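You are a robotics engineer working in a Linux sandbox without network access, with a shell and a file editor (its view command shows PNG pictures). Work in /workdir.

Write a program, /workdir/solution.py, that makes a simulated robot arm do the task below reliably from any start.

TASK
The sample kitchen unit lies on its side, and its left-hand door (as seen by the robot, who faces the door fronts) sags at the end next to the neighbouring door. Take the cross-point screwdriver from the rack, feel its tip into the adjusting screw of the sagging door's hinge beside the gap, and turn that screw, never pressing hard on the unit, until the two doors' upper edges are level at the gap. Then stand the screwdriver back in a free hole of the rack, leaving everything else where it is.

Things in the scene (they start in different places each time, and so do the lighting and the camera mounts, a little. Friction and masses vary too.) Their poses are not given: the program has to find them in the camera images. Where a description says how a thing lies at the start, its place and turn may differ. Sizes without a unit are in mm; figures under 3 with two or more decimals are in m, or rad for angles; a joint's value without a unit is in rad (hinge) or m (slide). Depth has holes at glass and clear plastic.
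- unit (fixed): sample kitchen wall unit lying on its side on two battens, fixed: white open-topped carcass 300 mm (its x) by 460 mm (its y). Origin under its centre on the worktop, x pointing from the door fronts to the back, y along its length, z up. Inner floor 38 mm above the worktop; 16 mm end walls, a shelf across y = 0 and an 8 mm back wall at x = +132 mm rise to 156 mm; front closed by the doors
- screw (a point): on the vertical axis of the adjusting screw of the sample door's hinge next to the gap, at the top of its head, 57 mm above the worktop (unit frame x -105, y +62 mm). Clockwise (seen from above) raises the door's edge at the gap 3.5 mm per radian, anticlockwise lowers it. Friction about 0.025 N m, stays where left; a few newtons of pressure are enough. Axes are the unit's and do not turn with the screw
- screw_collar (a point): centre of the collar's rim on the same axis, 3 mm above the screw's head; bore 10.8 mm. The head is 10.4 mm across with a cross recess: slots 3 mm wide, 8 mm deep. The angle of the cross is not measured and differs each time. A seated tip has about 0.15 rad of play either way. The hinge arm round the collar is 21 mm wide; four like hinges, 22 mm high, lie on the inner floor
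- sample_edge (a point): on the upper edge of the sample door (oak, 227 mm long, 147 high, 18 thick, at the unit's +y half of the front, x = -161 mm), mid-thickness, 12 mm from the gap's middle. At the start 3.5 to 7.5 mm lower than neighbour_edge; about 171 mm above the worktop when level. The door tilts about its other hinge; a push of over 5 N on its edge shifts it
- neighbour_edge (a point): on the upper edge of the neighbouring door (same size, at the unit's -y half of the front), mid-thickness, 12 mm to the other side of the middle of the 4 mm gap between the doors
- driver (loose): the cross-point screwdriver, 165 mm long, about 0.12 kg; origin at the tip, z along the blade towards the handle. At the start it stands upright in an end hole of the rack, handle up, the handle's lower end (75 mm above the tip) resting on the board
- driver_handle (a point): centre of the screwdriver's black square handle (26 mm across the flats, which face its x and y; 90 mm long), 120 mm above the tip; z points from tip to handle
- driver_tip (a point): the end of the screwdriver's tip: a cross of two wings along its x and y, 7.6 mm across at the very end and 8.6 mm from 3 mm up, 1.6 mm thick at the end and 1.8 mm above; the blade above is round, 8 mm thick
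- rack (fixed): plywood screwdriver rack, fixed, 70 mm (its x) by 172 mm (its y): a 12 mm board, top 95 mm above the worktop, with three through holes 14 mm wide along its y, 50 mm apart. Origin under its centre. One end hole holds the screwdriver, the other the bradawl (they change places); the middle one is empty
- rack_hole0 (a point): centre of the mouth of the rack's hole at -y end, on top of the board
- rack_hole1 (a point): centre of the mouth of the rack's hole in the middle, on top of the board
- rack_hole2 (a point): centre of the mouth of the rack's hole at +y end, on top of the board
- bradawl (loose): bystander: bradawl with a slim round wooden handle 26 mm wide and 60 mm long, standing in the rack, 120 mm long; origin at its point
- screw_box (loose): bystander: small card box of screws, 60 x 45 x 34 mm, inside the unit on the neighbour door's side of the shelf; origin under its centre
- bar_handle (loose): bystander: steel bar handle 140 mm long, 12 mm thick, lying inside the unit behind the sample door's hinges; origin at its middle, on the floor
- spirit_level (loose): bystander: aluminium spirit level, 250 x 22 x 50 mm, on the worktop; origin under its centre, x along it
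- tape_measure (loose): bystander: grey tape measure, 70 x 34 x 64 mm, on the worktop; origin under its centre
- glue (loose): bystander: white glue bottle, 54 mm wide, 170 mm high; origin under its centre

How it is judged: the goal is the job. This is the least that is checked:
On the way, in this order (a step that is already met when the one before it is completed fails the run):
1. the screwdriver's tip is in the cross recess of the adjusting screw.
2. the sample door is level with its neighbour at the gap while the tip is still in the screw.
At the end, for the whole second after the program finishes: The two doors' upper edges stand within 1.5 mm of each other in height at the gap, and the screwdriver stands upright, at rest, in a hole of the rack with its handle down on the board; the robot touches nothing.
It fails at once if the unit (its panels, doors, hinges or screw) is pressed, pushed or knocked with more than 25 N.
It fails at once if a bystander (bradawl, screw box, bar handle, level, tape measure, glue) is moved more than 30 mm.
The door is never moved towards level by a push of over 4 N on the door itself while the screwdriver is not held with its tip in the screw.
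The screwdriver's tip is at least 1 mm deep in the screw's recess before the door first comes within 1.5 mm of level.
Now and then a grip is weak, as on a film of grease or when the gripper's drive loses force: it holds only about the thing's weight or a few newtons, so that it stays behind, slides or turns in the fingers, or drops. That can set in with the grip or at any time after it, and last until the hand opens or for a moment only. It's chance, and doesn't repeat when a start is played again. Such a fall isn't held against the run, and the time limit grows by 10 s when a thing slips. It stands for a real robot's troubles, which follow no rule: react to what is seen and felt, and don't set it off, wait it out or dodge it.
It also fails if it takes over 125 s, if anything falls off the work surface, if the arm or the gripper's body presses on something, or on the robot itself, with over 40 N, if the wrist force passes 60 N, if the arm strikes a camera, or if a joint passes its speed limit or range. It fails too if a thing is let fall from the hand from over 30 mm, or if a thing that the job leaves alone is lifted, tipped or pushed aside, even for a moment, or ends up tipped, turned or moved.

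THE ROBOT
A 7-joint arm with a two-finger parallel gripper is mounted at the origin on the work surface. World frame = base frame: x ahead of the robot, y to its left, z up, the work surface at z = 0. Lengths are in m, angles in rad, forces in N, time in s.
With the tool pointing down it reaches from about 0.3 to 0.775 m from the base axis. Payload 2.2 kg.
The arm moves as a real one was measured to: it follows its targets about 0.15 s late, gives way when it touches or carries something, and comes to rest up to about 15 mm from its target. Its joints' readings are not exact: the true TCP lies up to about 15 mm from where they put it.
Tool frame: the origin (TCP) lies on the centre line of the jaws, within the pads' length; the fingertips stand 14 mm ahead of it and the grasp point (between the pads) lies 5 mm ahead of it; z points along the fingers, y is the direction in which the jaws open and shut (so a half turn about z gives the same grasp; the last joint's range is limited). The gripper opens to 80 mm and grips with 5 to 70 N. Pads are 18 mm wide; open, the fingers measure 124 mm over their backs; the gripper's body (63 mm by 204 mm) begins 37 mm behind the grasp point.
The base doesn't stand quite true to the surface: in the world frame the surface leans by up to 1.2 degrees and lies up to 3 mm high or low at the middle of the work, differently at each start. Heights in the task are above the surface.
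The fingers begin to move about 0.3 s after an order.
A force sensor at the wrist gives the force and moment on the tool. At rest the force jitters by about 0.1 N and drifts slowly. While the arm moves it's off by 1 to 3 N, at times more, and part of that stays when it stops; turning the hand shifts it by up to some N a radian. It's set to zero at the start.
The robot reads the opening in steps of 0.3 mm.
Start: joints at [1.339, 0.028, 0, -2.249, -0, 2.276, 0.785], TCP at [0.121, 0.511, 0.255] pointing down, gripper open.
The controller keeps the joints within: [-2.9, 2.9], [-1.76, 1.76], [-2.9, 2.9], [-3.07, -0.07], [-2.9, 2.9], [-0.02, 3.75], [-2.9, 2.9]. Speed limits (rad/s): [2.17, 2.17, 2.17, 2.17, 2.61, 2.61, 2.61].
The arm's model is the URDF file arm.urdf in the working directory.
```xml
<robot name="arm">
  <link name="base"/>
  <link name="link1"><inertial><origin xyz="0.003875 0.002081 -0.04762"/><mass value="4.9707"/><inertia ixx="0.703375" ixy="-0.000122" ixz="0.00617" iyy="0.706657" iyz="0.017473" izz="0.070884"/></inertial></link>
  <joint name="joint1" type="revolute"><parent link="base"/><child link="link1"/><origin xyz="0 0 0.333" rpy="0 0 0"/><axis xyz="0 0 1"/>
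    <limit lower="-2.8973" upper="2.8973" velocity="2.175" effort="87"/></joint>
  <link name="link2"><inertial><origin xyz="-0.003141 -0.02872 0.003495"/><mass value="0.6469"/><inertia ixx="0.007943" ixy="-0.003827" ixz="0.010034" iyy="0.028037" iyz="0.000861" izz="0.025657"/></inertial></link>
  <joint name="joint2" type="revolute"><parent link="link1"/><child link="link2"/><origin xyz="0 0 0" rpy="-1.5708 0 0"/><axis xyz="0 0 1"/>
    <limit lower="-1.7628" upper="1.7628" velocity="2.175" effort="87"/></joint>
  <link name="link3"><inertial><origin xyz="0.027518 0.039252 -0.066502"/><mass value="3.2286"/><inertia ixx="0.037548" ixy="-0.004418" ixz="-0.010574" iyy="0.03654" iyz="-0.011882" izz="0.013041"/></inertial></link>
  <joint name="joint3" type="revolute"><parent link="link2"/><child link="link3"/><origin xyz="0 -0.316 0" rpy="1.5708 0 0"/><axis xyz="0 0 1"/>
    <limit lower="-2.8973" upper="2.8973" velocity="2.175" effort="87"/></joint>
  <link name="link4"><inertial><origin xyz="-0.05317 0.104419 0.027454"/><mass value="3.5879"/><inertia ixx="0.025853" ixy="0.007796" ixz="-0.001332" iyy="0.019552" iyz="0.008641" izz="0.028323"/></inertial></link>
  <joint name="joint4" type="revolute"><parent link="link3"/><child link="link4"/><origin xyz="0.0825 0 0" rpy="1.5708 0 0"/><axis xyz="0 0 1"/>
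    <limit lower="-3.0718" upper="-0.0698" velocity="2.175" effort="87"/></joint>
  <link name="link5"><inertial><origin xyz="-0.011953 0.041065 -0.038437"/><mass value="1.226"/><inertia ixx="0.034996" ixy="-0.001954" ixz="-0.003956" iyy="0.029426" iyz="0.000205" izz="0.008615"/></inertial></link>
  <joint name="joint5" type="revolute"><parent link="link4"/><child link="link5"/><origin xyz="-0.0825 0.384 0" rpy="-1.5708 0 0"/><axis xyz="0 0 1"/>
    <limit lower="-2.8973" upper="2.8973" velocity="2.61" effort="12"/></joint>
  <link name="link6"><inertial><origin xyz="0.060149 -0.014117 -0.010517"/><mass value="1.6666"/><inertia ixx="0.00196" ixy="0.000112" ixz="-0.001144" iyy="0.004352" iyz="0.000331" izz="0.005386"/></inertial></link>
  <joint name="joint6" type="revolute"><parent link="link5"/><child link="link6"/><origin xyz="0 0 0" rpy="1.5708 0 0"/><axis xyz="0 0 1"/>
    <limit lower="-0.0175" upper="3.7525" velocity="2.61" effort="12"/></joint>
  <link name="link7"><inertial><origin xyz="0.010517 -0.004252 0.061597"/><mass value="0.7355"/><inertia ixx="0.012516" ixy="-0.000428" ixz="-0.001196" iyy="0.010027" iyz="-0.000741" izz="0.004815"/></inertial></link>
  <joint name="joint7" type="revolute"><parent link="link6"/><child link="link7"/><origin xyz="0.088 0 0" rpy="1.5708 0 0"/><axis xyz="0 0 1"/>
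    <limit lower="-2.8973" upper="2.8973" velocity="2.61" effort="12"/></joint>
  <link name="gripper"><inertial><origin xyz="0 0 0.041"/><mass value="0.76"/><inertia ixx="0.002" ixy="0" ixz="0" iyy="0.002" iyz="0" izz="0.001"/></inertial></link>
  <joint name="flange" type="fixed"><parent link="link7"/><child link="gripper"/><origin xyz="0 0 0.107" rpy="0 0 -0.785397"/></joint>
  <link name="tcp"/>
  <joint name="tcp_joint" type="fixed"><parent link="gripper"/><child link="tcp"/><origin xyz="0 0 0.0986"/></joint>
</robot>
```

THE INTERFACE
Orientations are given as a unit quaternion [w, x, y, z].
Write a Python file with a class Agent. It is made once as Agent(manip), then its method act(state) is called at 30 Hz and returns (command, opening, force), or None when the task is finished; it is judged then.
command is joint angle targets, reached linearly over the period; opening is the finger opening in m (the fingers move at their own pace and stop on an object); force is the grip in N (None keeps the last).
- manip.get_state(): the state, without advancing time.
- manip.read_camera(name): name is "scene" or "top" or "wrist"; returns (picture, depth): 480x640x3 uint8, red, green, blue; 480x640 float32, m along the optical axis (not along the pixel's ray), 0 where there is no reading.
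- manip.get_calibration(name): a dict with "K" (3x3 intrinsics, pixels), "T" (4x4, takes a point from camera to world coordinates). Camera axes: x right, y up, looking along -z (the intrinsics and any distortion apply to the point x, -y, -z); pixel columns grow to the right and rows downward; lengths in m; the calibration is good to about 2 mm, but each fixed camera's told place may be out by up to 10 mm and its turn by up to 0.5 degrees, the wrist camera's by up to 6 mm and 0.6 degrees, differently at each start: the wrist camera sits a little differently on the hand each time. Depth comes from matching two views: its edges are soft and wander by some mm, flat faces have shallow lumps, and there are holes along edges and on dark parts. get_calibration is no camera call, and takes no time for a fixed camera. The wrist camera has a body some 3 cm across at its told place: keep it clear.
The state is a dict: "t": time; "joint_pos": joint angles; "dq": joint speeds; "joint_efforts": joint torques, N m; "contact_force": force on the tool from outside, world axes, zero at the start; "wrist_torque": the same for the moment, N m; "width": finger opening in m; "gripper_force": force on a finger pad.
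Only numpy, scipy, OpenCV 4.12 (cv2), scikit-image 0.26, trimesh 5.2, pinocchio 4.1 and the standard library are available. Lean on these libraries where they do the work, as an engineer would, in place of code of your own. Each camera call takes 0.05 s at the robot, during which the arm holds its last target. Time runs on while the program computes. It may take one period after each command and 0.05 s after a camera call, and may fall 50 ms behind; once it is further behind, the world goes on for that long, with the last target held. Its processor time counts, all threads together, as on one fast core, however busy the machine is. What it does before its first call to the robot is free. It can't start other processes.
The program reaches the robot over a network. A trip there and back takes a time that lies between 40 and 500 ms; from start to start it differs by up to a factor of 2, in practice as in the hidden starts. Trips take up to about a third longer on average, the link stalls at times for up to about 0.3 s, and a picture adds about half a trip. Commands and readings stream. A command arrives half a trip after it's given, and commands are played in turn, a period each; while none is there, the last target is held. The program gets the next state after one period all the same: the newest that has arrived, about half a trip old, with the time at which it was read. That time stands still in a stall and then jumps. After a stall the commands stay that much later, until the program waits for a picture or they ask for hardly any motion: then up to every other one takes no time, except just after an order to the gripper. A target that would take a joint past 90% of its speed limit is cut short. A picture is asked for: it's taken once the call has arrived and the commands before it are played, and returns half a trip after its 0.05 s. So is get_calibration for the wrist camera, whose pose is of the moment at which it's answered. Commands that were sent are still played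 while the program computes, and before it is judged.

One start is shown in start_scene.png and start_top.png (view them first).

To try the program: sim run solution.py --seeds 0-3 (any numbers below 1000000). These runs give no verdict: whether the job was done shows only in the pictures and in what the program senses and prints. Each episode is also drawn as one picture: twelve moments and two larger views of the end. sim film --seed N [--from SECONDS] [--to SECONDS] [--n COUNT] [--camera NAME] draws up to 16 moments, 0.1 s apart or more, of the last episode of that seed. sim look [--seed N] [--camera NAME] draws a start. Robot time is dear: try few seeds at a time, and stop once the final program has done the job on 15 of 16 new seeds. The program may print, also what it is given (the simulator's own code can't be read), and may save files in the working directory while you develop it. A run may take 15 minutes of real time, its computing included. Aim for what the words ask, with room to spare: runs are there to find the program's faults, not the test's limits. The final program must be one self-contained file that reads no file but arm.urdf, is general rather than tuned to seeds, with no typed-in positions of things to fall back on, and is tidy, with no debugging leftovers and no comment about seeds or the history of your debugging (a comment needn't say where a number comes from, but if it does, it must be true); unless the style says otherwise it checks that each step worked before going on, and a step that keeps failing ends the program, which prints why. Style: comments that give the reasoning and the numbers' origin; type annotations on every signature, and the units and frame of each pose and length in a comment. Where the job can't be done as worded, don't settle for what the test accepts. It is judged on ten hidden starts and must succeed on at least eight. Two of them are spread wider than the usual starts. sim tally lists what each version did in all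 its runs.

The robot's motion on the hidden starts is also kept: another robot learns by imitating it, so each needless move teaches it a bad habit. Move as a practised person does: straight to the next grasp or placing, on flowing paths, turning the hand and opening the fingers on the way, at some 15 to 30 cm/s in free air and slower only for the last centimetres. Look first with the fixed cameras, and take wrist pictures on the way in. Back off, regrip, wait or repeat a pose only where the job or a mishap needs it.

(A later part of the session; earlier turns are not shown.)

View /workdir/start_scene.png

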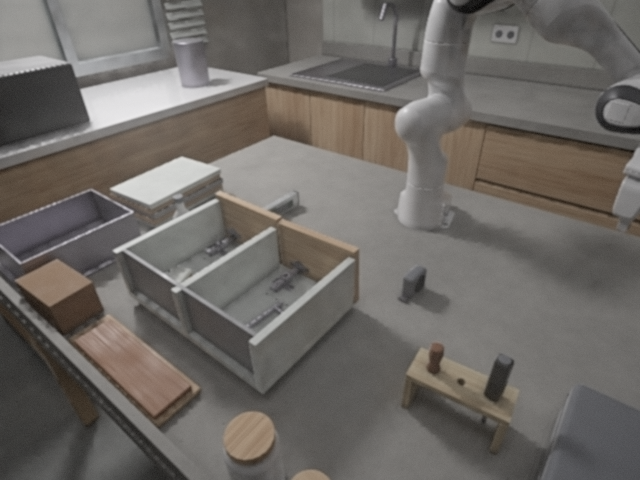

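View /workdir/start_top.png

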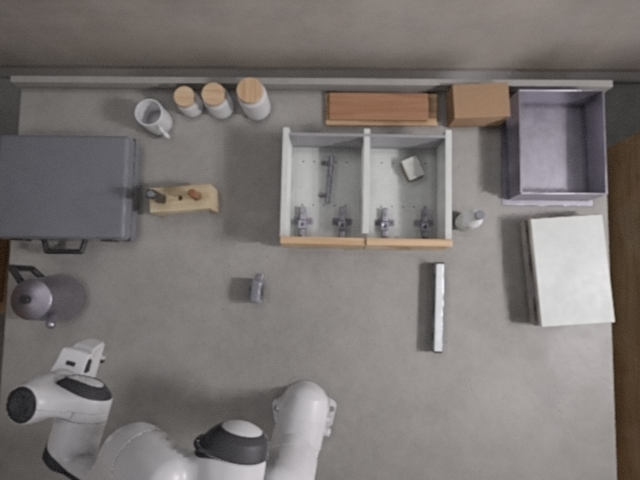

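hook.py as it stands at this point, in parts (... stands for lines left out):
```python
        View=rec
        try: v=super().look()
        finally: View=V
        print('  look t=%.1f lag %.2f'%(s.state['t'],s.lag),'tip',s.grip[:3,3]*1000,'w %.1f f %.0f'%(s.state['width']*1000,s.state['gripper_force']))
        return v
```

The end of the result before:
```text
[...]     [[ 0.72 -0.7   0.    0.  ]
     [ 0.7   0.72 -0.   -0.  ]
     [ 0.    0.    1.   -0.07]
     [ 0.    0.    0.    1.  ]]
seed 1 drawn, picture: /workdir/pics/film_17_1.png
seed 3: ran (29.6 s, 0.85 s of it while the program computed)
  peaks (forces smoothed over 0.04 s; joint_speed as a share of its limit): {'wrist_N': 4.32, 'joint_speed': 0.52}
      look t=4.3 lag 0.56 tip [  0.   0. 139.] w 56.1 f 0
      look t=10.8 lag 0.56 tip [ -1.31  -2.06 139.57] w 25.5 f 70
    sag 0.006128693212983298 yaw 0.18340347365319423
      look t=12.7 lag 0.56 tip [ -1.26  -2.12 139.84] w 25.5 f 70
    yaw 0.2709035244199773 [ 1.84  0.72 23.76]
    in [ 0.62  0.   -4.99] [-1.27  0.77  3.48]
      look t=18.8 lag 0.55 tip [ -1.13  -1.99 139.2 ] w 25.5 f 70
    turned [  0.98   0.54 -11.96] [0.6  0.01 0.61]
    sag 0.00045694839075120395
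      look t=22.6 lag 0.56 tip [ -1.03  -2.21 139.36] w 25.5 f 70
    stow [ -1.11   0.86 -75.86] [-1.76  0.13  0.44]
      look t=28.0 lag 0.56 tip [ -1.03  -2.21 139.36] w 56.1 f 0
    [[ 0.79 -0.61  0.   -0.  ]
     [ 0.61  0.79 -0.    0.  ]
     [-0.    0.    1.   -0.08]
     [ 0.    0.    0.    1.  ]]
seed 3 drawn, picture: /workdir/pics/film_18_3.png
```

View /workdir/pics/film_18_3.png

```bash
cd /workdir; cat > show.py <<'E'
from lib0 import *
import sys
o=[];pan=[]
for n in sys.argv[1:]:
    d=pickle.load(open(f'data/r_{n}.pkl','rb'));L=d['log']
    t=np.array([l[0]['t'] for l in L])
    tip=np.array([(np.linalg.inv(l[4])@fk(l[0]['joint_pos'])@l[5])[:3,3]*1000 for l in L])
    pan+=[(n+' tip',t,tip.clip(-14,8)),('F',t,[l[0]['contact_force'] for l in L]),('w',t,[[l[0]['width']*1000,l[0]['gripper_force'],l[0]['wrist_torque'][2]*1000] for l in L])]
    ims=[cv2.resize(p[0][0][...,::-1],(480,360)) for p in d['pics']][1:]
    ims=ims[:4] if len(sys.argv)>2 else ims+[ims[0]*0]*(-len(ims)%4)
    ims+=[ims[0]*0]*(-len(ims)%4)
    o+=[np.hstack(ims[i:i+4]) for i in range(0,len(ims),4)]
plot('pics/a.png',pan,H=180,W=1800)
cv2.imwrite('pics/b.png',np.vstack(o))
E
python3 show.py 0 1 3
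```

View /workdir/pics/a.png

View /workdir/pics/b.png

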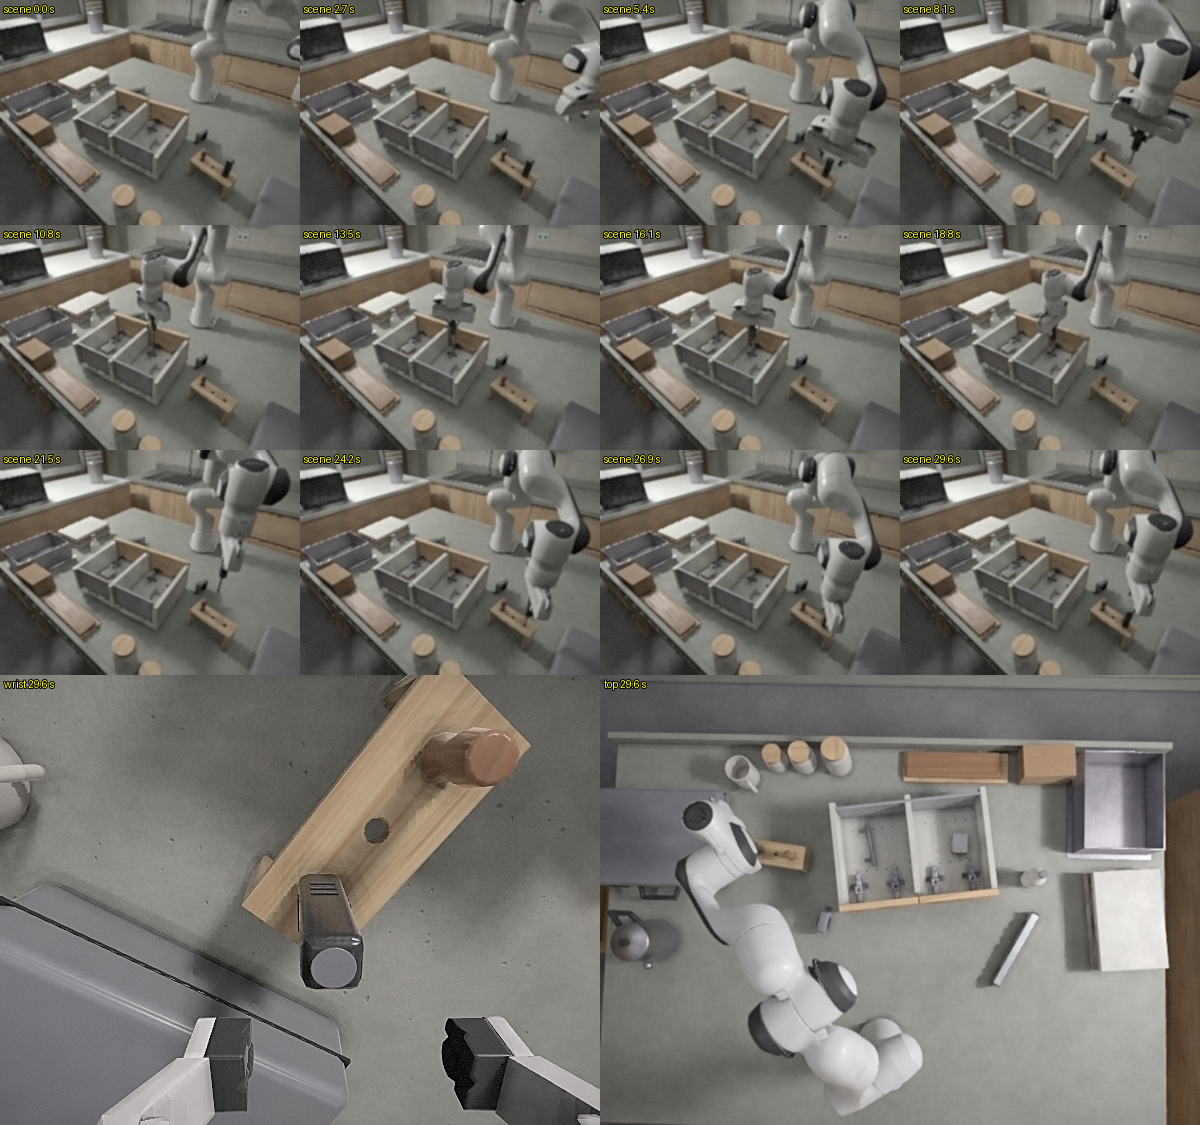

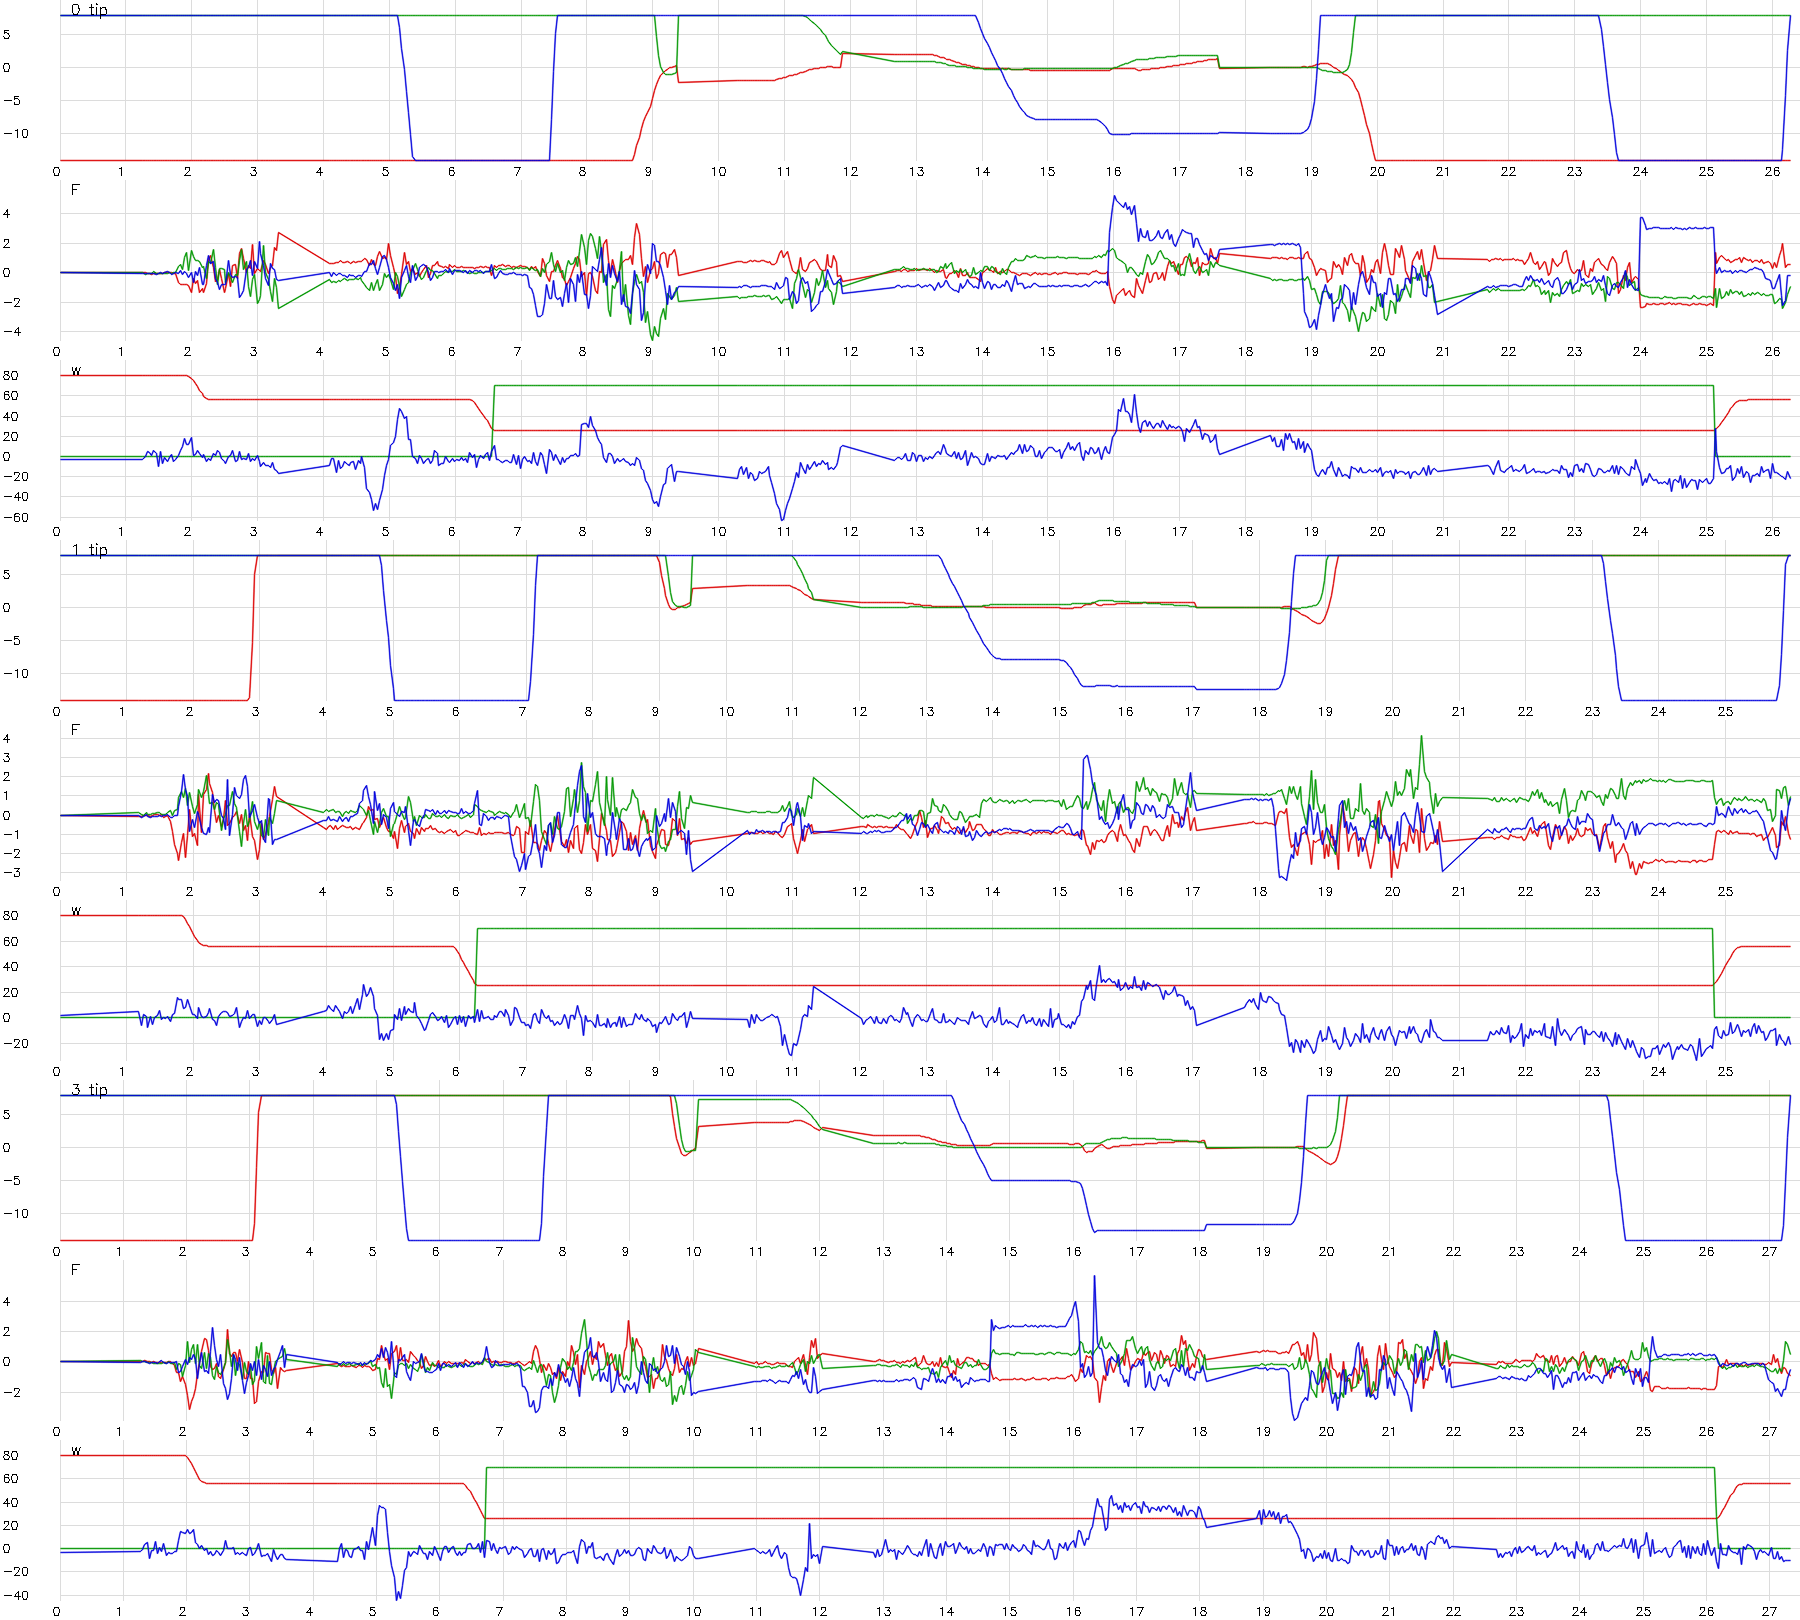

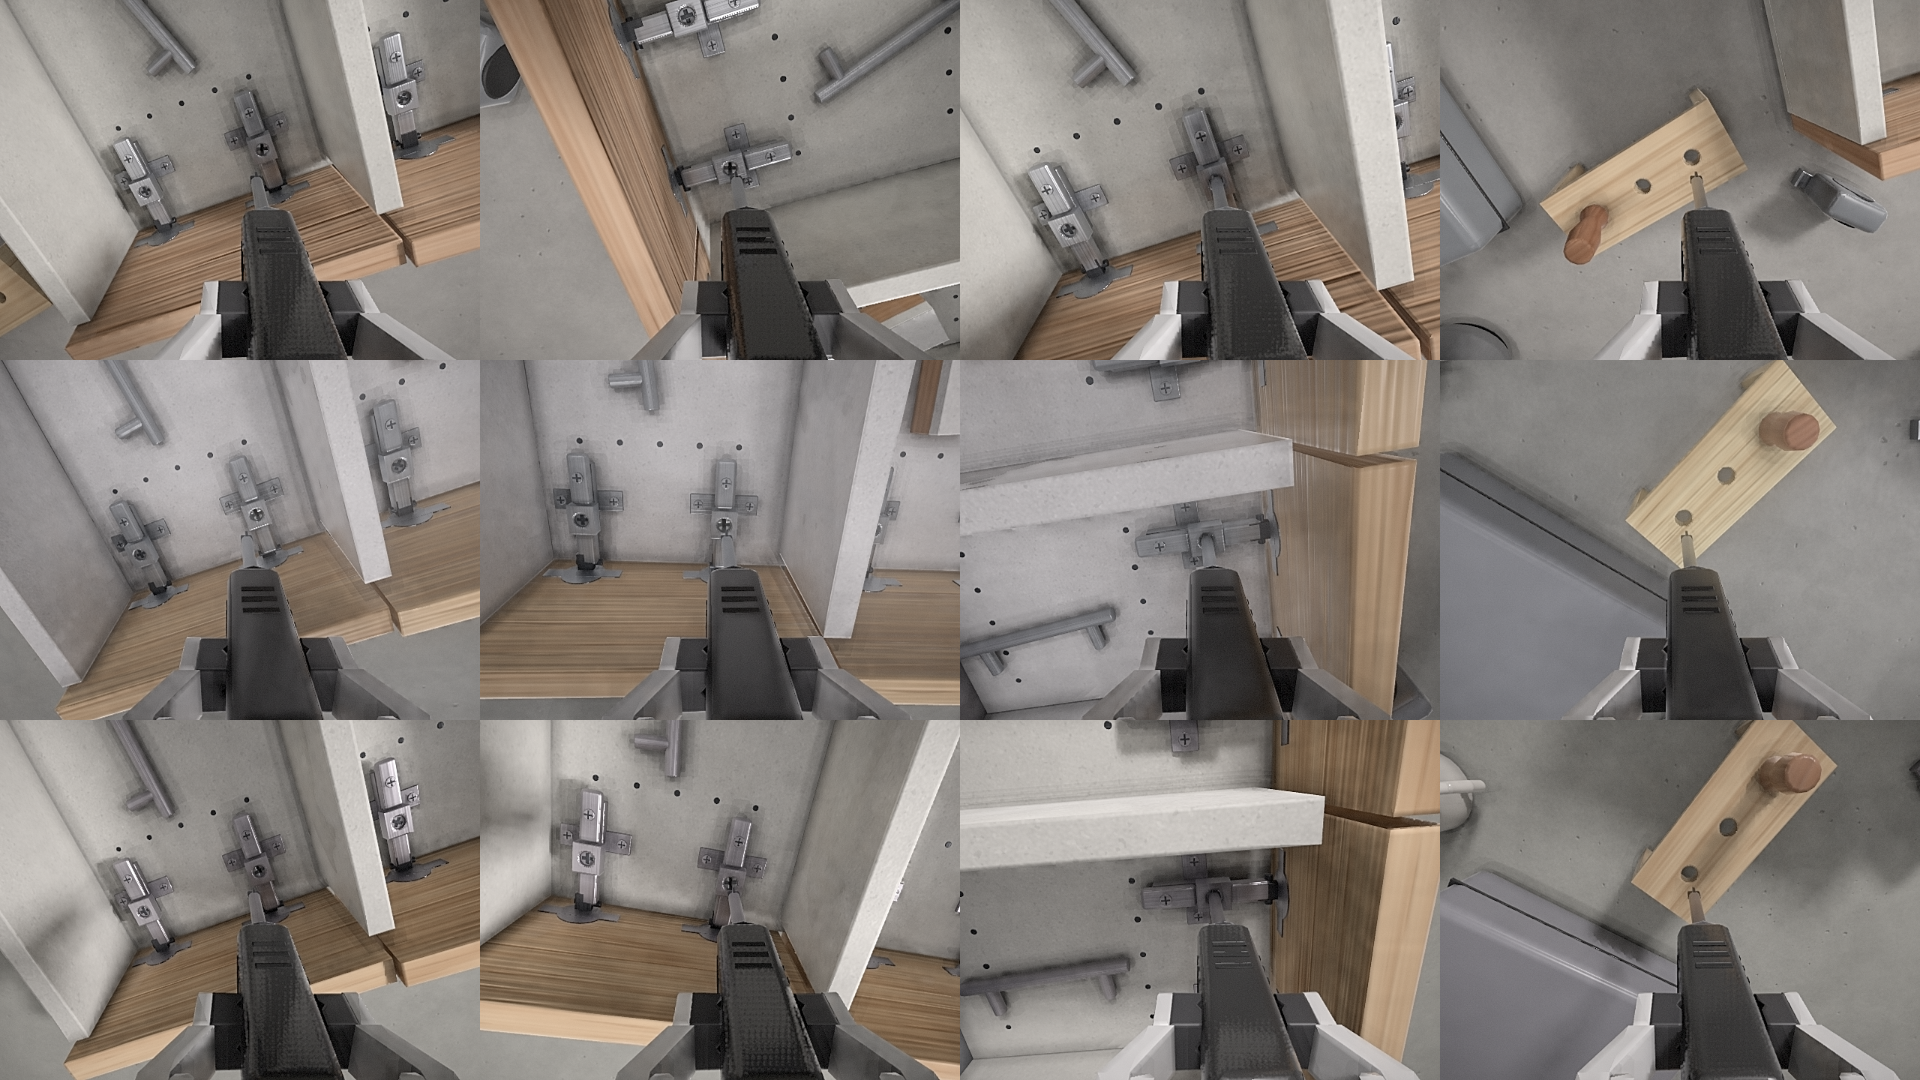

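```bash
cd /workdir; python3 - <<'E'
s=open('solution.py').read()
def rep(a,b):
    global s
    assert s.count(a)==1,a
    s=s.replace(a,b)
rep('''    """The screwdriver is no longer between the fingers."""
''','''    """The screwdriver is no longer between the fingers."""


class Blocked(Exception):
    """A move has met more resistance than it should."""
''')
a=s.index("def find_standing_driver");b=s.index("def find_grip")
s=s[:a]+'''def find_standing_driver(view: View, tip: Array, may_lean: bool) -> Array | None:
    """The pose of a driver that stands near the origin of `tip`, or leans from it, if any."""
    points = inside(view.points(tip, 3), (0, 0, 0.128), (0.045, 0.045, 0.043))
    cap = points[points[:, 2] > DRIVER_LENGTH - 0.007]
    if len(cap) < 40:
        return None
    x, y, _ = np.median(cap, axis=0)

    def placed(p: Sequence[float]) -> Array:
        """The driver with its cap at (p[0], p[1]) and its yaw p[2]."""
        if may_lean:
            return above(pose(rotation=np.array([-p[1], p[0], 0]) / DRIVER_LENGTH), 0, p[2])
        return pose((p[0], p[1], 0), (0, 0, p[2]))

    points = points[norm(transform(inv(placed((x, y, 0))), points)[:, :2], axis=1) < 0.023]
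    fit = min((least_squares(lambda p: off_handle(transform(inv(placed(p)), points)), (x, y, yaw),
                             loss="cauchy", f_scale=0.001, x_scale=(1, 1, 50))
               for yaw in np.arange(3) * QUARTER / 3), key=lambda result: result.cost)
    # A handle that is there fits to about 0.5 mm.
    return tip @ placed(fit.x) if np.median(abs(fit.fun)) < 0.0015 else None


'''+s[b:]
rep('''    grip = above(grip, np.median(along_rays) - 0.0705)
''','''    slide = np.median(along_rays) - 0.071
    if abs(slide) > 0.003:  # This reads to about 1.5 mm; the grasp itself is truer than that.
        grip = above(grip, slide)
''')
rep("lie 70.5 mm","lie 71 mm")
rep("LEVEL_TOLERANCE = 0.0005  # A third of what the task allows.",'''LEVEL_TOLERANCE = 0.0006  # Well inside the 1.5 mm allowed; the doors are measured to 0.2 mm.
DRIVER_WEIGHT = 1.2
FORCE_LIMIT = 14.0  # A move gives up here, well short of the unit's 25 N.
WRIST_END = 2.85  # The last joint is never taken further towards its limit.

# Heights of the tip above the collar's rim, and the driver's yaw in the unit frame.
SURVEY_HEIGHT, SURVEY_YAW = 0.05, -0.4  # The camera sees screw and gap past the fingers.
AIM_HEIGHT = 0.024  # The lowest at which the blade leaves the bore in view.
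PROBE_HEIGHT = -0.0085  # Free in the recess. The arm yields 1 mm to 1.2 N: 7 N on the head.
ENTERED_HEIGHT = -0.0062  # Clearly below the screw's head.
PRESS_HEIGHT = -SEAT_DEPTH - 0.003  # A few newtons on the recess's floor.''')
rep('''        self.job = self.run()''','''        self.sag: float | None = None  # How far the sample door is too low, if known.
        self.in_screw = False  # Whether the driver last stood in the screw, not in the rack.
        self.slips = 0  # How often the driver was seen to have shifted in the present grip.
        self.job = self.run()''')
rep('''            self.grip = find_grip(view, self.tool())
''','''            grip = find_grip(view, self.tool())
            self.slips += int(norm(grip[:3, 3] - self.grip[:3, 3]) > 0.005)
            self.grip = grip
''')
a=s.index("    def move(")
s=s[:a]+'''    def move(self, *legs: Leg) -> Steps:
        """Take the driver, or the place for it between the fingers, along the legs."""
        yield from self.follow(blend(self.arm.tool(self.arm.q) @ self.grip, legs))

    def follow(self, poses: Sequence[Array]) -> Steps:
        """Take the driver through poses a period apart, watching the grip and the force."""
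        arm, path = self.arm, [self.arm.q]
        for driver in poses:
            path.append(arm.solve(driver @ inv(self.grip), path[-1]))
        path = np.array(path + [path[-1]] * 2)  # Two periods at rest take the friction lead off.
        speeds = np.gradient(path, PERIOD, axis=0)
        accelerations = np.gradient(speeds, PERIOD, axis=0)
        if not arm.allows(path, speeds):
            raise Failure("a move lies beyond the arm's limits")
        limit = max(FORCE_LIMIT, norm(self.state["contact_force"]) + 5)
        excess = 0
        for arm.q, arm.speed, arm.acceleration in zip(path, speeds, accelerations):
            yield
            excess = excess + 1 if norm(self.state["contact_force"]) > limit else 0
            if excess == 2:  # One reading alone may be noise.
                arm.q = np.array(self.state["joint_pos"])
                arm.speed = arm.acceleration = np.zeros(7)
                yield from self.settle()
                raise Blocked
            if self.holding and self.state["width"] < HANDLE_HALF:
                yield from self.brake()
                raise Dropped

    def brake(self) -> Steps:
        """Bring a move to a smooth early stop."""
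        arm, periods = self.arm, 9
        arm.acceleration = -arm.speed / (periods * PERIOD)
        for _ in range(periods):
            arm.speed = arm.speed + arm.acceleration * PERIOD
            arm.q = arm.q + arm.speed * PERIOD
            yield
        arm.speed = arm.acceleration = np.zeros(7)

    def wait_for(self, done: Callable[[], bool], patience: float) -> Steps:
        """Hold still until the readings, which come late, show `done`; return whether they do."""
        due = self.state["t"] + self.lag + patience
        while not done() and self.state["t"] < due:
            yield
        return done()

    def settle(self) -> Steps:
        """Hold still until the readings show the end of the last move."""
        yield from self.wait_for(lambda: False, 0.3)

    def travel(self, goal: Array) -> Steps:
        """Go up, across above the unit's walls and down to the goal, on one flowing path."""
        here = inv(self.worktop) @ self.arm.tool(self.arm.q) @ self.grip
        there = inv(self.worktop) @ goal
        if norm(there[:2, 3] - here[:2, 3]) < 0.03:  # No wall is this close to a goal.
            yield from self.move(Leg(goal, 0.15))
            return
        height = CARRY_Z if self.holding else CARRY_Z - 0.1  # Empty fingers end 125 mm higher.
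        yield from self.move(Leg(self.worktop @ above(here, max(height - here[2, 3], 0)), 0.22),
                             Leg(above(goal, max(height - there[2, 3], 0)), overlap=0.6),
                             Leg(goal, 0.2, overlap=0.5))

    def run(self) -> Steps:
        """The whole job. After a mishap it is taken up again from what the cameras show."""
        self.arm.q = np.array(self.state["joint_pos"])
        wrist = self.manip.get_calibration("wrist")
        self.intrinsics, self.mount = wrist["K"], inv(self.tool()) @ wrist["T"]
        view = self.look_from("top")
        self.worktop = find_worktop(view)
        self.collar = find_unit(view, self.worktop) @ pose(COLLAR)
        self.hole = find_driver_hole(view, self.worktop)
        driver = yield from self.approach_rack()
        for _ in range(5):
            try:
                if not self.holding:
                    if driver is None:
                        driver = yield from self.find_again()
                    yield from self.grasp(driver)
                yield from self.level_door()
                driver = yield from self.stow()
                if self.door_is_level():
                    print(f"Done: the doors differ by {abs(self.sag) * 1000:.1f} mm, "
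                          "and the screwdriver stands in the rack.")
                    return
            except Dropped:
                print("The screwdriver has left the fingers.")
                driver = None
                yield from self.release()
            except Blocked:
                print("A move was blocked.")
                driver = None
                yield from self.move(Leg(above(self.tool() @ self.grip, 0.02), 0.1))
        raise Failure("five tries have not finished the job")

    def door_is_level(self) -> bool:
        """Whether the door was seen to be level since the screw was last touched."""
        return self.sag is not None and abs(self.sag) < LEVEL_TOLERANCE

    def grip_is_firm(self) -> bool:
        """Whether the pads press properly on the handle's flats."""
        return (self.state["gripper_force"] > GRIP_FORCE / 2
                and abs(self.state["width"] - 2 * HANDLE_HALF) < 0.002)

    def approach_rack(self) -> Steps:
        """Go to just above the driver and return its pose, as the wrist camera sees it."""
        # The hand's turn lies between that at the start and that needed at the unit.
        yaw = bearing(self.hole) - 0.2 - yaw_of(self.hole)
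        yield from self.move(Leg(above(self.hole, HOVER - BLADE_LENGTH, yaw)))
        view = self.look()
        self.mount = pose(-mount_error(view, self.tool(), self.state["width"])) @ self.mount
        view.camera = self.tool() @ self.mount
        hole = level_on_board(view, self.hole)
        driver = find_standing_driver(view, above(hole, -BLADE_LENGTH), may_lean=False)
        if driver is None:
            raise Failure("the screwdriver was not found in the rack")
        hole[:3, 3] = above(driver, BLADE_LENGTH)[:3, 3]
        # The top camera and the arm disagree by much the same at the unit as they do here.
        self.collar = pose(hole[:3, 3] - self.hole[:3, 3]) @ self.collar
        self.worktop = pose(hole[:3, 3] - self.hole[:3, 3]) @ self.worktop
        self.hole = hole
        return driver

    def find_again(self) -> Steps:
        """Return the pose of a driver that has stayed behind in the rack or in the screw."""
        tip = above(self.collar, -SEAT_DEPTH) if self.in_screw else above(self.hole, -BLADE_LENGTH)
        yield from self.travel(above(tip, HOVER, self.easy_yaw(tip)))
        driver = find_standing_driver(self.look(), tip, may_lean=self.in_screw)
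        if driver is None:
            raise Failure("the screwdriver has fallen")
        return driver

    def easy_yaw(self, frame: Array) -> float:
        """The yaw in this frame that turns the hand least and keeps the wrist off its limits."""
        heading = yaw_of(self.arm.tool(self.arm.q))
        return np.clip(heading, bearing(frame) - 1.2, bearing(frame) + 1.2) - yaw_of(frame)

    def grasp(self, driver: Array) -> Steps:
        """Grip the standing driver on two flats of its handle."""
        self.touching = False
        yaw = nearest_quarter(0, yaw_of(self.driver_in(driver)))
        # The fingertips pass the handle's cap 40 mm before the end.
        yield from self.move(Leg(above(driver, 0.045, yaw), 0.15),
                             Leg(above(driver, 0, yaw), 0.10, overlap=RAMP))
        self.touching = True
        for _ in range(3):
            self.opening = 0.0
            if (yield from self.wait_for(self.grip_is_firm, 1.2)):
                self.holding, self.touching, self.slips = True, False, 0
                self.arm.add_weight(DRIVER_WEIGHT)
                return
            print("The grip is not firm; gripping again.")
            yield from self.release()
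        raise Failure("the screwdriver cannot be gripped firmly")

    def release(self) -> Steps:
        """Open the fingers."""
        if self.holding:
            self.arm.add_weight(-DRIVER_WEIGHT)
        self.opening, self.holding, self.grip = OPENING, False, GRIP
        if not (yield from self.wait_for(lambda: self.state["width"] > 0.034, 2.0)):
            raise Failure("the fingers do not open")

    def level_door(self) -> Steps:
        """Level the door, or return early if the driver needs a fresh grip in the rack first."""
        for _ in range(5):
            if self.door_is_level():
                return
            yield from self.travel(above(self.collar, SURVEY_HEIGHT, SURVEY_YAW))
            self.touching = False
            view = self.look()
            cross = self.locate_screw(view, 0.03)
            self.survey_doors(view)
            if self.door_is_level():
                return
            if self.slips > 1 or not self.grip_is_firm():
                print("The grip has gone weak; taking a fresh one in the rack.")
                return
            if (yield from self.enter_screw(cross)):
                yield from self.turn_screw()
        if not self.door_is_level():
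            raise Failure("the door is not level after five tries at the screw")

    def locate_screw(self, view: View, reach: float) -> float:
        """Correct the collar's pose by up to `reach`; return the cross's yaw in the unit frame."""
        rough = find_bore(view, level_on_floor(view, self.collar), BORE_RADIUS, BLOCK, reach, "screw")
        self.collar, cross = find_screw(view, rough)
        return cross

    def survey_doors(self, view: View) -> None:
        """Measure both doors' upper edges, from a picture that shows the gap."""
        sample, neighbour = door_top(view, self.collar, 1), door_top(view, self.collar, -1)
        if len(sample) < 3 or len(neighbour) < 1:
            raise Failure("the doors' upper edges are not in view")
        self.neighbour_z = np.median(neighbour[:3, 1])
        edge_z, self.pivot_z = np.polyval(np.polyfit(*sample.T, 1), (EDGE_Y, PIVOT_Y))
        self.sag = self.neighbour_z - edge_z

    def measure_sag(self, view: View) -> float | None:
        """The sag, from whatever shows of the sample door's edge, which tilts about its pivot."""
        y, z = door_top(view, self.collar, 1).T
        lever = (PIVOT_Y - y) / (PIVOT_Y - EDGE_Y)
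        if lever @ lever < 0.5:
            return None
        return self.neighbour_z - self.pivot_z - lever @ (z - self.pivot_z) / (lever @ lever)

    def last_yaw(self) -> float:
        """The driver's yaw, in the unit frame, at which the wrist can turn no further clockwise."""
        return yaw_of(self.driver_in(self.collar)) - (WRIST_END - self.state["joint_pos"][6])

    def enter_screw(self, cross: float) -> Steps:
        """Feel the tip into the recess; return whether it is in."""
        def entered() -> bool:
            return self.driver_in(self.collar)[2, 3] < ENTERED_HEIGHT

        # Of the cross's four fits, take the one whose turn ends just short of the wrist's limit,
        # because the camera then faces the door's edge.
        turn = max(self.sag, 0) / RISE_PER_RAD + PLAY
        yaw = nearest_quarter(cross, self.last_yaw() + 0.1 + turn + QUARTER / 2)
        yield from self.move(Leg(above(self.collar, AIM_HEIGHT, yaw), 0.06))
        yaw = nearest_quarter(self.locate_screw(self.look(), 0.008), yaw)
        self.touching = self.in_screw = True
        yield from self.move(Leg(above(self.collar, 0.006, yaw), 0.03),
                             Leg(above(self.collar, PROBE_HEIGHT, yaw), 0.02, overlap=RAMP))
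        for twist in (0.2, 0.45, 0.8):
            if (yield from self.wait_for(entered, 0.2)):
                return True
            if self.driver_in(self.collar)[2, 3] > -HEAD_DEPTH / 2:  # It is on the collar's rim.
                break
            yield from self.feel(yaw, twist)
        return (yield from self.wait_for(entered, 0.2))

    def feel(self, yaw: float, twist: float) -> Steps:
        """Circle and twist the tip lightly on the screw's head, where the collar keeps it in."""
        poses = []
        for phase in np.linspace(0, 1, round((1.2 + 2 * twist) / PERIOD)):
            swell, angle = np.sin(np.pi * phase) ** 2, 4 * np.pi * phase
            # The arm's give takes up about half of the 2 mm radius. Rising 2 mm eases the load.
            offset = 0.002 * swell * np.array([np.cos(angle), np.sin(angle), 1])
            poses.append(above(self.collar @ pose(offset), PROBE_HEIGHT,
                               yaw + twist * swell * np.sin(angle)))
        yield from self.follow(poses)

    def turn_screw(self) -> Steps:
        """Turn the seated tip by what the sag calls for, and trim by what the camera then shows."""
        yaw = yaw_of(inv(self.collar) @ self.arm.tool(self.arm.q) @ self.grip)
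        flank = 0.0  # Where the wings stand in their play: +1 on the clockwise flanks.
        for _ in range(3):
            sag, self.sag = self.sag, None
            turn = sag / RISE_PER_RAD + PLAY * (np.sign(sag) - flank)
            flank, start, yaw = np.sign(sag), yaw, max(yaw - turn, self.last_yaw())
            yield from self.move(Leg(above(self.collar, PRESS_HEIGHT, start), 0.02),
                                 Leg(above(self.collar, PRESS_HEIGHT, yaw), overlap=0.55,
                                     turn_rate=1.1))
            view = self.look()
            # The blade now hides the screw, but the tip marks its axis.
            self.collar = level_on_floor(view, self.collar)
            self.collar = self.collar @ pose((*self.driver_in(self.collar)[:2, 3], 0))
            self.sag = self.measure_sag(view)
            if (self.sag is None or self.door_is_level() or abs(self.sag) > 0.8 * abs(sag)
                    or (self.sag > 0 and yaw < self.last_yaw() + 0.05) or not self.grip_is_firm()):
                break
        # Take the wings off the flanks, so that the tip comes out without dragging on the screw.
        yield from self.move(Leg(above(self.collar, -SEAT_DEPTH + 0.002, yaw + flank * PLAY * 0.7)))

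    def stow(self) -> Steps:
        """Stand the driver in its hole and let go; return its pose as seen from above it."""
        def seated() -> bool:
            return self.driver_in(self.hole)[2, 3] < 0.003 - BLADE_LENGTH

        yaw = self.easy_yaw(self.hole)
        yield from self.travel(above(self.hole, 0.04, yaw))
        self.touching = self.in_screw = False
        view = self.look()
        self.hole = find_bore(view, level_on_board(view, self.hole), HOLE_RADIUS,
                              (2 * HOLE_RADIUS, 2 * HOLE_RADIUS), 0.02, "rack's hole")
        yield from self.move(Leg(above(self.hole, 0.012, yaw), 0.08),
                             Leg(above(self.hole, -0.02, yaw), 0.045, overlap=RAMP),
                             Leg(above(self.hole, -BLADE_LENGTH, yaw), 0.08, overlap=RAMP))
        if not (yield from self.wait_for(seated, 0.6)):
            raise Blocked
        yield from self.release()
        yield from self.move(Leg(above(self.hole, HOVER - BLADE_LENGTH, yaw), 0.2))
        view = self.look()
        tip = above(level_on_board(view, self.hole), -BLADE_LENGTH)
        driver = find_standing_driver(view, tip, may_lean=False)
        if driver is None:
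            raise Dropped
        return driver
'''
rep('''    def impedance(''','''    def allows(self, path: Array, speeds: Array) -> bool:
        """Whether a joint path keeps within range and within 85% of the speed limits."""
        model = self.model
        return bool(((path > model.lowerPositionLimit) & (path < model.upperPositionLimit)
                     & (abs(speeds) < 0.85 * model.velocityLimit)).all())

    def impedance(''')
rep("    ramp = 0.45  # Time to reach cruising speed.\n","")
rep("cruise + ramp)","cruise + RAMP)");rep("round(ramp / PERIOD)","round(RAMP / PERIOD)")
rep("PERIOD = 1 / 30\n","PERIOD = 1 / 30\nRAMP = 0.45  # Time in which a move reaches its cruising speed.\n")
rep("CARRY_Z = D","HOVER = 0.087  # The empty hand's height above a grasp for a picture: 47 mm clear of the cap.\nCARRY_Z = D")
open('solution.py','w').write(s)
E
cat >> hook.py <<'E'
    def survey_doors(s,v):
        super().survey_doors(v);print('  survey sag %.2f'%(s.sag*1000))
    def measure_sag(s,v):
        r=super().measure_sag(v);a,b=door_top(v,s.collar,1),door_top(v,s.collar,-1)
        print('  sag',r and round(r*1000,2),'direct',round((b[0,1]-a[0,1])*1000,2) if len(a) and len(b) else None,'yaw %.2f z %.1f'%(yaw_of(s.driver_in(s.collar)),s.driver_in(s.collar)[2,3]*1000));return r
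    def locate_screw(s,v,r):
        c=s.collar;a=super().locate_screw(v,r);print('  screw moved',(inv(c)@s.collar)[:3,3]*1000,'cross %.2f'%(a%QUARTER),'tip',s.driver_in(s.collar)[:3,3]*1000);return a
    def feel(s,y,t):
        print('  FEEL',t,s.driver_in(s.collar)[:3,3]*1000,s.state['contact_force']);yield from super().feel(y,t)
E
sed -i "s/        print('  look t=/        if s.holding: print('  look t=/" hook.py
./go.sh 2 4 5 6 7 8 9 10
```

```text
seed 2: ran (26.93 s, 0.93 s of it while the program computed)
  peaks (forces smoothed over 0.04 s; joint_speed as a share of its limit): {'wrist_N': 2.76, 'joint_speed': 0.43}
      look t=9.9 lag 0.46 tip [ -0.85  -4.09 138.94] w 25.5 f 69
      screw moved [-2.17 -5.84  0.25] cross 1.49 tip [ 5.29  9.3  49.03]
      survey sag 5.28
      look t=11.6 lag 0.46 tip [ -0.98  -3.72 138.95] w 25.5 f 69
      screw moved [-0.11  1.34 -0.12] cross 1.39 tip [ 0.7  -1.53 24.23]
      look t=16.4 lag 0.46 tip [ -0.94  -3.62 138.95] w 25.5 f 69
      sag 0.09 direct 0.11 yaw -1.84 z -11.6
      look t=20.7 lag 0.46 tip [ -1.22  -3.78 138.95] w 25.5 f 69
    Done: the doors differ by 0.1 mm, and the screwdriver stands in the rack.
seed 2 drawn, picture: /workdir/pics/film_19_2.png
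seed 4: ran (24.84 s, 0.89 s of it while the program computed)
  peaks (forces smoothed over 0.04 s; joint_speed as a share of its limit): {'wrist_N': 4.06, 'joint_speed': 0.43}
      look t=9.1 lag 0.39 tip [ -1.51  -0.88 152.08] w 25.5 f 70
      screw moved [ 2.11 -6.6  -0.44] cross 1.39 tip [-1.32  7.72 36.9 ]
      survey sag 4.97
      look t=10.5 lag 0.40 tip [ -1.57  -0.73 151.76] w 25.5 f 70
      screw moved [-0.26  0.39  0.01] cross 1.41 tip [ 0.73 -0.12 24.59]
      look t=15.1 lag 0.39 tip [ -1.7   -0.49 150.99] w 25.5 f 70
      sag 0.02 direct 0.05 yaw -1.74 z -10.8
      look t=19.0 lag 0.39 tip [ -1.49  -0.75 152.22] w 25.5 f 70
    Done: the doors differ by 0.0 mm, and the screwdriver stands in the rack.
seed 4 drawn, picture: /workdir/pics/film_20_4.png
seed 5: ran (30.02 s, 0.86 s of it while the program computed)
  peaks (forces smoothed over 0.04 s; joint_speed as a share of its limit): {'wrist_N': 2.86, 'joint_speed': 0.68}
      look t=10.1 lag 0.53 tip [  0.17  -0.52 139.  ] w 25.9 f 45
      screw moved [ 2.72 -5.47  0.21] cross 0.21 tip [ 0.17  5.37 49.26]
      survey sag 6.29
      look t=11.9 lag 0.53 tip [  0.2   -0.85 139.  ] w 25.9 f 45
      screw moved [-0.18  1.18  0.06] cross 0.28 tip [ 1.11 -0.1  24.35]
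      FEEL 0.2 [ 1.25  0.17 -3.91] [0.2  0.34 2.64]
      look t=19.5 lag 0.54 tip [ -0.23  -0.31 139.  ] w 25.9 f 45
      sag 0.29 direct 0.23 yaw -1.67 z -11.2
      look t=23.5 lag 0.53 tip [ -0.64  -0.63 139.  ] w 25.9 f 45
    Done: the doors differ by 0.3 mm, and the screwdriver stands in the rack.
seed 5 drawn, picture: /workdir/pics/film_21_5.png
seed 6: ran (28.86 s, 0.88 s of it while the program computed)
  peaks (forces smoothed over 0.04 s; joint_speed as a share of its limit): {'wrist_N': 3.33, 'joint_speed': 0.43}
      look t=10.5 lag 0.60 tip [ -1.02  -1.31 138.99] w 25.5 f 70
      screw moved [ -1.44 -10.19  -2.12] cross 1.10 tip [ 2.49 11.31 51.48]
      survey sag 4.19
      look t=12.5 lag 0.61 tip [ -1.05  -1.3  138.99] w 25.5 f 70
      screw moved [-0.66  1.08 -0.07] cross 1.17 tip [ 1.04 -0.75 24.17]
      look t=17.4 lag 0.67 tip [ -0.83  -1.01 139.  ] w 25.5 f 70
      sag 0.11 direct 0.2 yaw -1.75 z -11.5
      look t=22.1 lag 0.60 tip [ -0.92  -1.25 138.99] w 25.5 f 70
    Done: the doors differ by 0.1 mm, and the screwdriver stands in the rack.
seed 6 drawn, picture: /workdir/pics/film_22_6.png
seed 7: ran (27.5 s, 0.81 s of it while the program computed)
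  peaks (forces smoothed over 0.04 s; joint_speed as a share of its limit): {'wrist_N': 4.91, 'joint_speed': 0.64}
      look t=9.7 lag 0.46 tip [ -2.07  -1.39 138.99] w 25.5 f 70
      screw moved [ -1.89 -14.83  -1.66] cross 0.02 tip [ 2.39 16.37 51.49]
      survey sag 6.21
      look t=11.5 lag 0.46 tip [ -1.82  -1.76 138.99] w 25.5 f 70
      screw moved [ 0.2   0.19 -0.16] cross 0.08 tip [ 0.71  0.21 24.13]
      look t=16.6 lag 0.47 tip [ -2.01  -1.39 138.99] w 25.5 f 70
      sag 0.08 direct 0.26 yaw -1.85 z -11.0
      look t=21.3 lag 0.46 tip [ -1.77  -1.16 138.99] w 25.5 f 70
    Done: the doors differ by 0.1 mm, and the screwdriver stands in the rack.
seed 7 drawn, picture: /workdir/pics/film_23_7.png
seed 8: ran (25.55 s, 0.82 s of it while the program computed)
  peaks (forces smoothed over 0.04 s; joint_speed as a share of its limit): {'wrist_N': 3.07, 'joint_speed': 0.61}
      look t=9.3 lag 0.44 tip [  1.42  -3.92 138.94] w 25.5 f 69
      screw moved [-1.85 -7.87 -0.46] cross 1.20 tip [ 6.56  9.17 49.68]
      survey sag 4.21
      look t=11.0 lag 0.43 tip [  1.66  -3.92 138.94] w 25.5 f 69
      screw moved [ 0.69  1.15 -0.01] cross 1.27 tip [ 0.12 -1.08 23.95]
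      look t=15.4 lag 0.44 tip [  1.41  -3.39 138.96] w 25.5 f 69
      sag 0.18 direct 0.3 yaw -1.66 z -11.5
      look t=19.4 lag 0.43 tip [  1.35  -3.91 138.94] w 25.5 f 69
    Done: the doors differ by 0.2 mm, and the screwdriver stands in the rack.
seed 8 drawn, picture: /workdir/pics/film_24_8.png
seed 9: ran (28.12 s, 0.92 s of it while the program computed)
  peaks (forces smoothed over 0.04 s; joint_speed as a share of its limit): {'wrist_N': 3.05, 'joint_speed': 0.43}
      look t=10.4 lag 0.52 tip [ -1.65  -1.94 138.99] w 25.5 f 70
      screw moved [-0.75 -8.97 -1.08] cross 1.45 tip [ 2.01 10.49 50.71]
      survey sag 5.17
      look t=12.2 lag 0.53 tip [ -1.53  -1.77 138.99] w 25.5 f 70
      screw moved [-0.11  1.48 -0.07] cross 1.45 tip [ 1.24 -1.31 24.13]
      look t=17.2 lag 0.53 tip [ -1.48  -1.61 138.99] w 25.5 f 70
      sag 0.5 direct 0.54 yaw -1.75 z -12.3
      look t=21.6 lag 0.53 tip [ -1.35  -1.7  138.99] w 25.5 f 70
    Done: the doors differ by 0.5 mm, and the screwdriver stands in the rack.
seed 9 drawn, picture: /workdir/pics/film_25_9.png
seed 10: ran (28.97 s, 0.92 s of it while the program computed)
  peaks (forces smoothed over 0.04 s; joint_speed as a share of its limit): {'wrist_N': 3.04, 'joint_speed': 0.43}
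      look t=10.6 lag 0.59 tip [ -0.99  -2.89 138.97] w 25.5 f 70
      screw moved [ 2.8  -8.22  1.75] cross 1.54 tip [-0.29 11.88 47.68]
      survey sag 4.72
      look t=12.4 lag 0.59 tip [ -1.27  -3.15 138.96] w 25.5 f 70
      screw moved [-0.97  1.    0.01] cross 0.00 tip [ 1.45 -0.19 24.32]
      look t=17.6 lag 0.59 tip [ -1.    -2.8  138.97] w 25.5 f 70
      sag 0.49 direct 0.53 yaw -1.50 z -11.7
      look t=22.2 lag 0.59 tip [ -0.97  -2.73 138.97] w 25.5 f 70
    Done: the doors differ by 0.5 mm, and the screwdriver stands in the rack.
seed 10 drawn, picture: /workdir/pics/film_26_10.png
```

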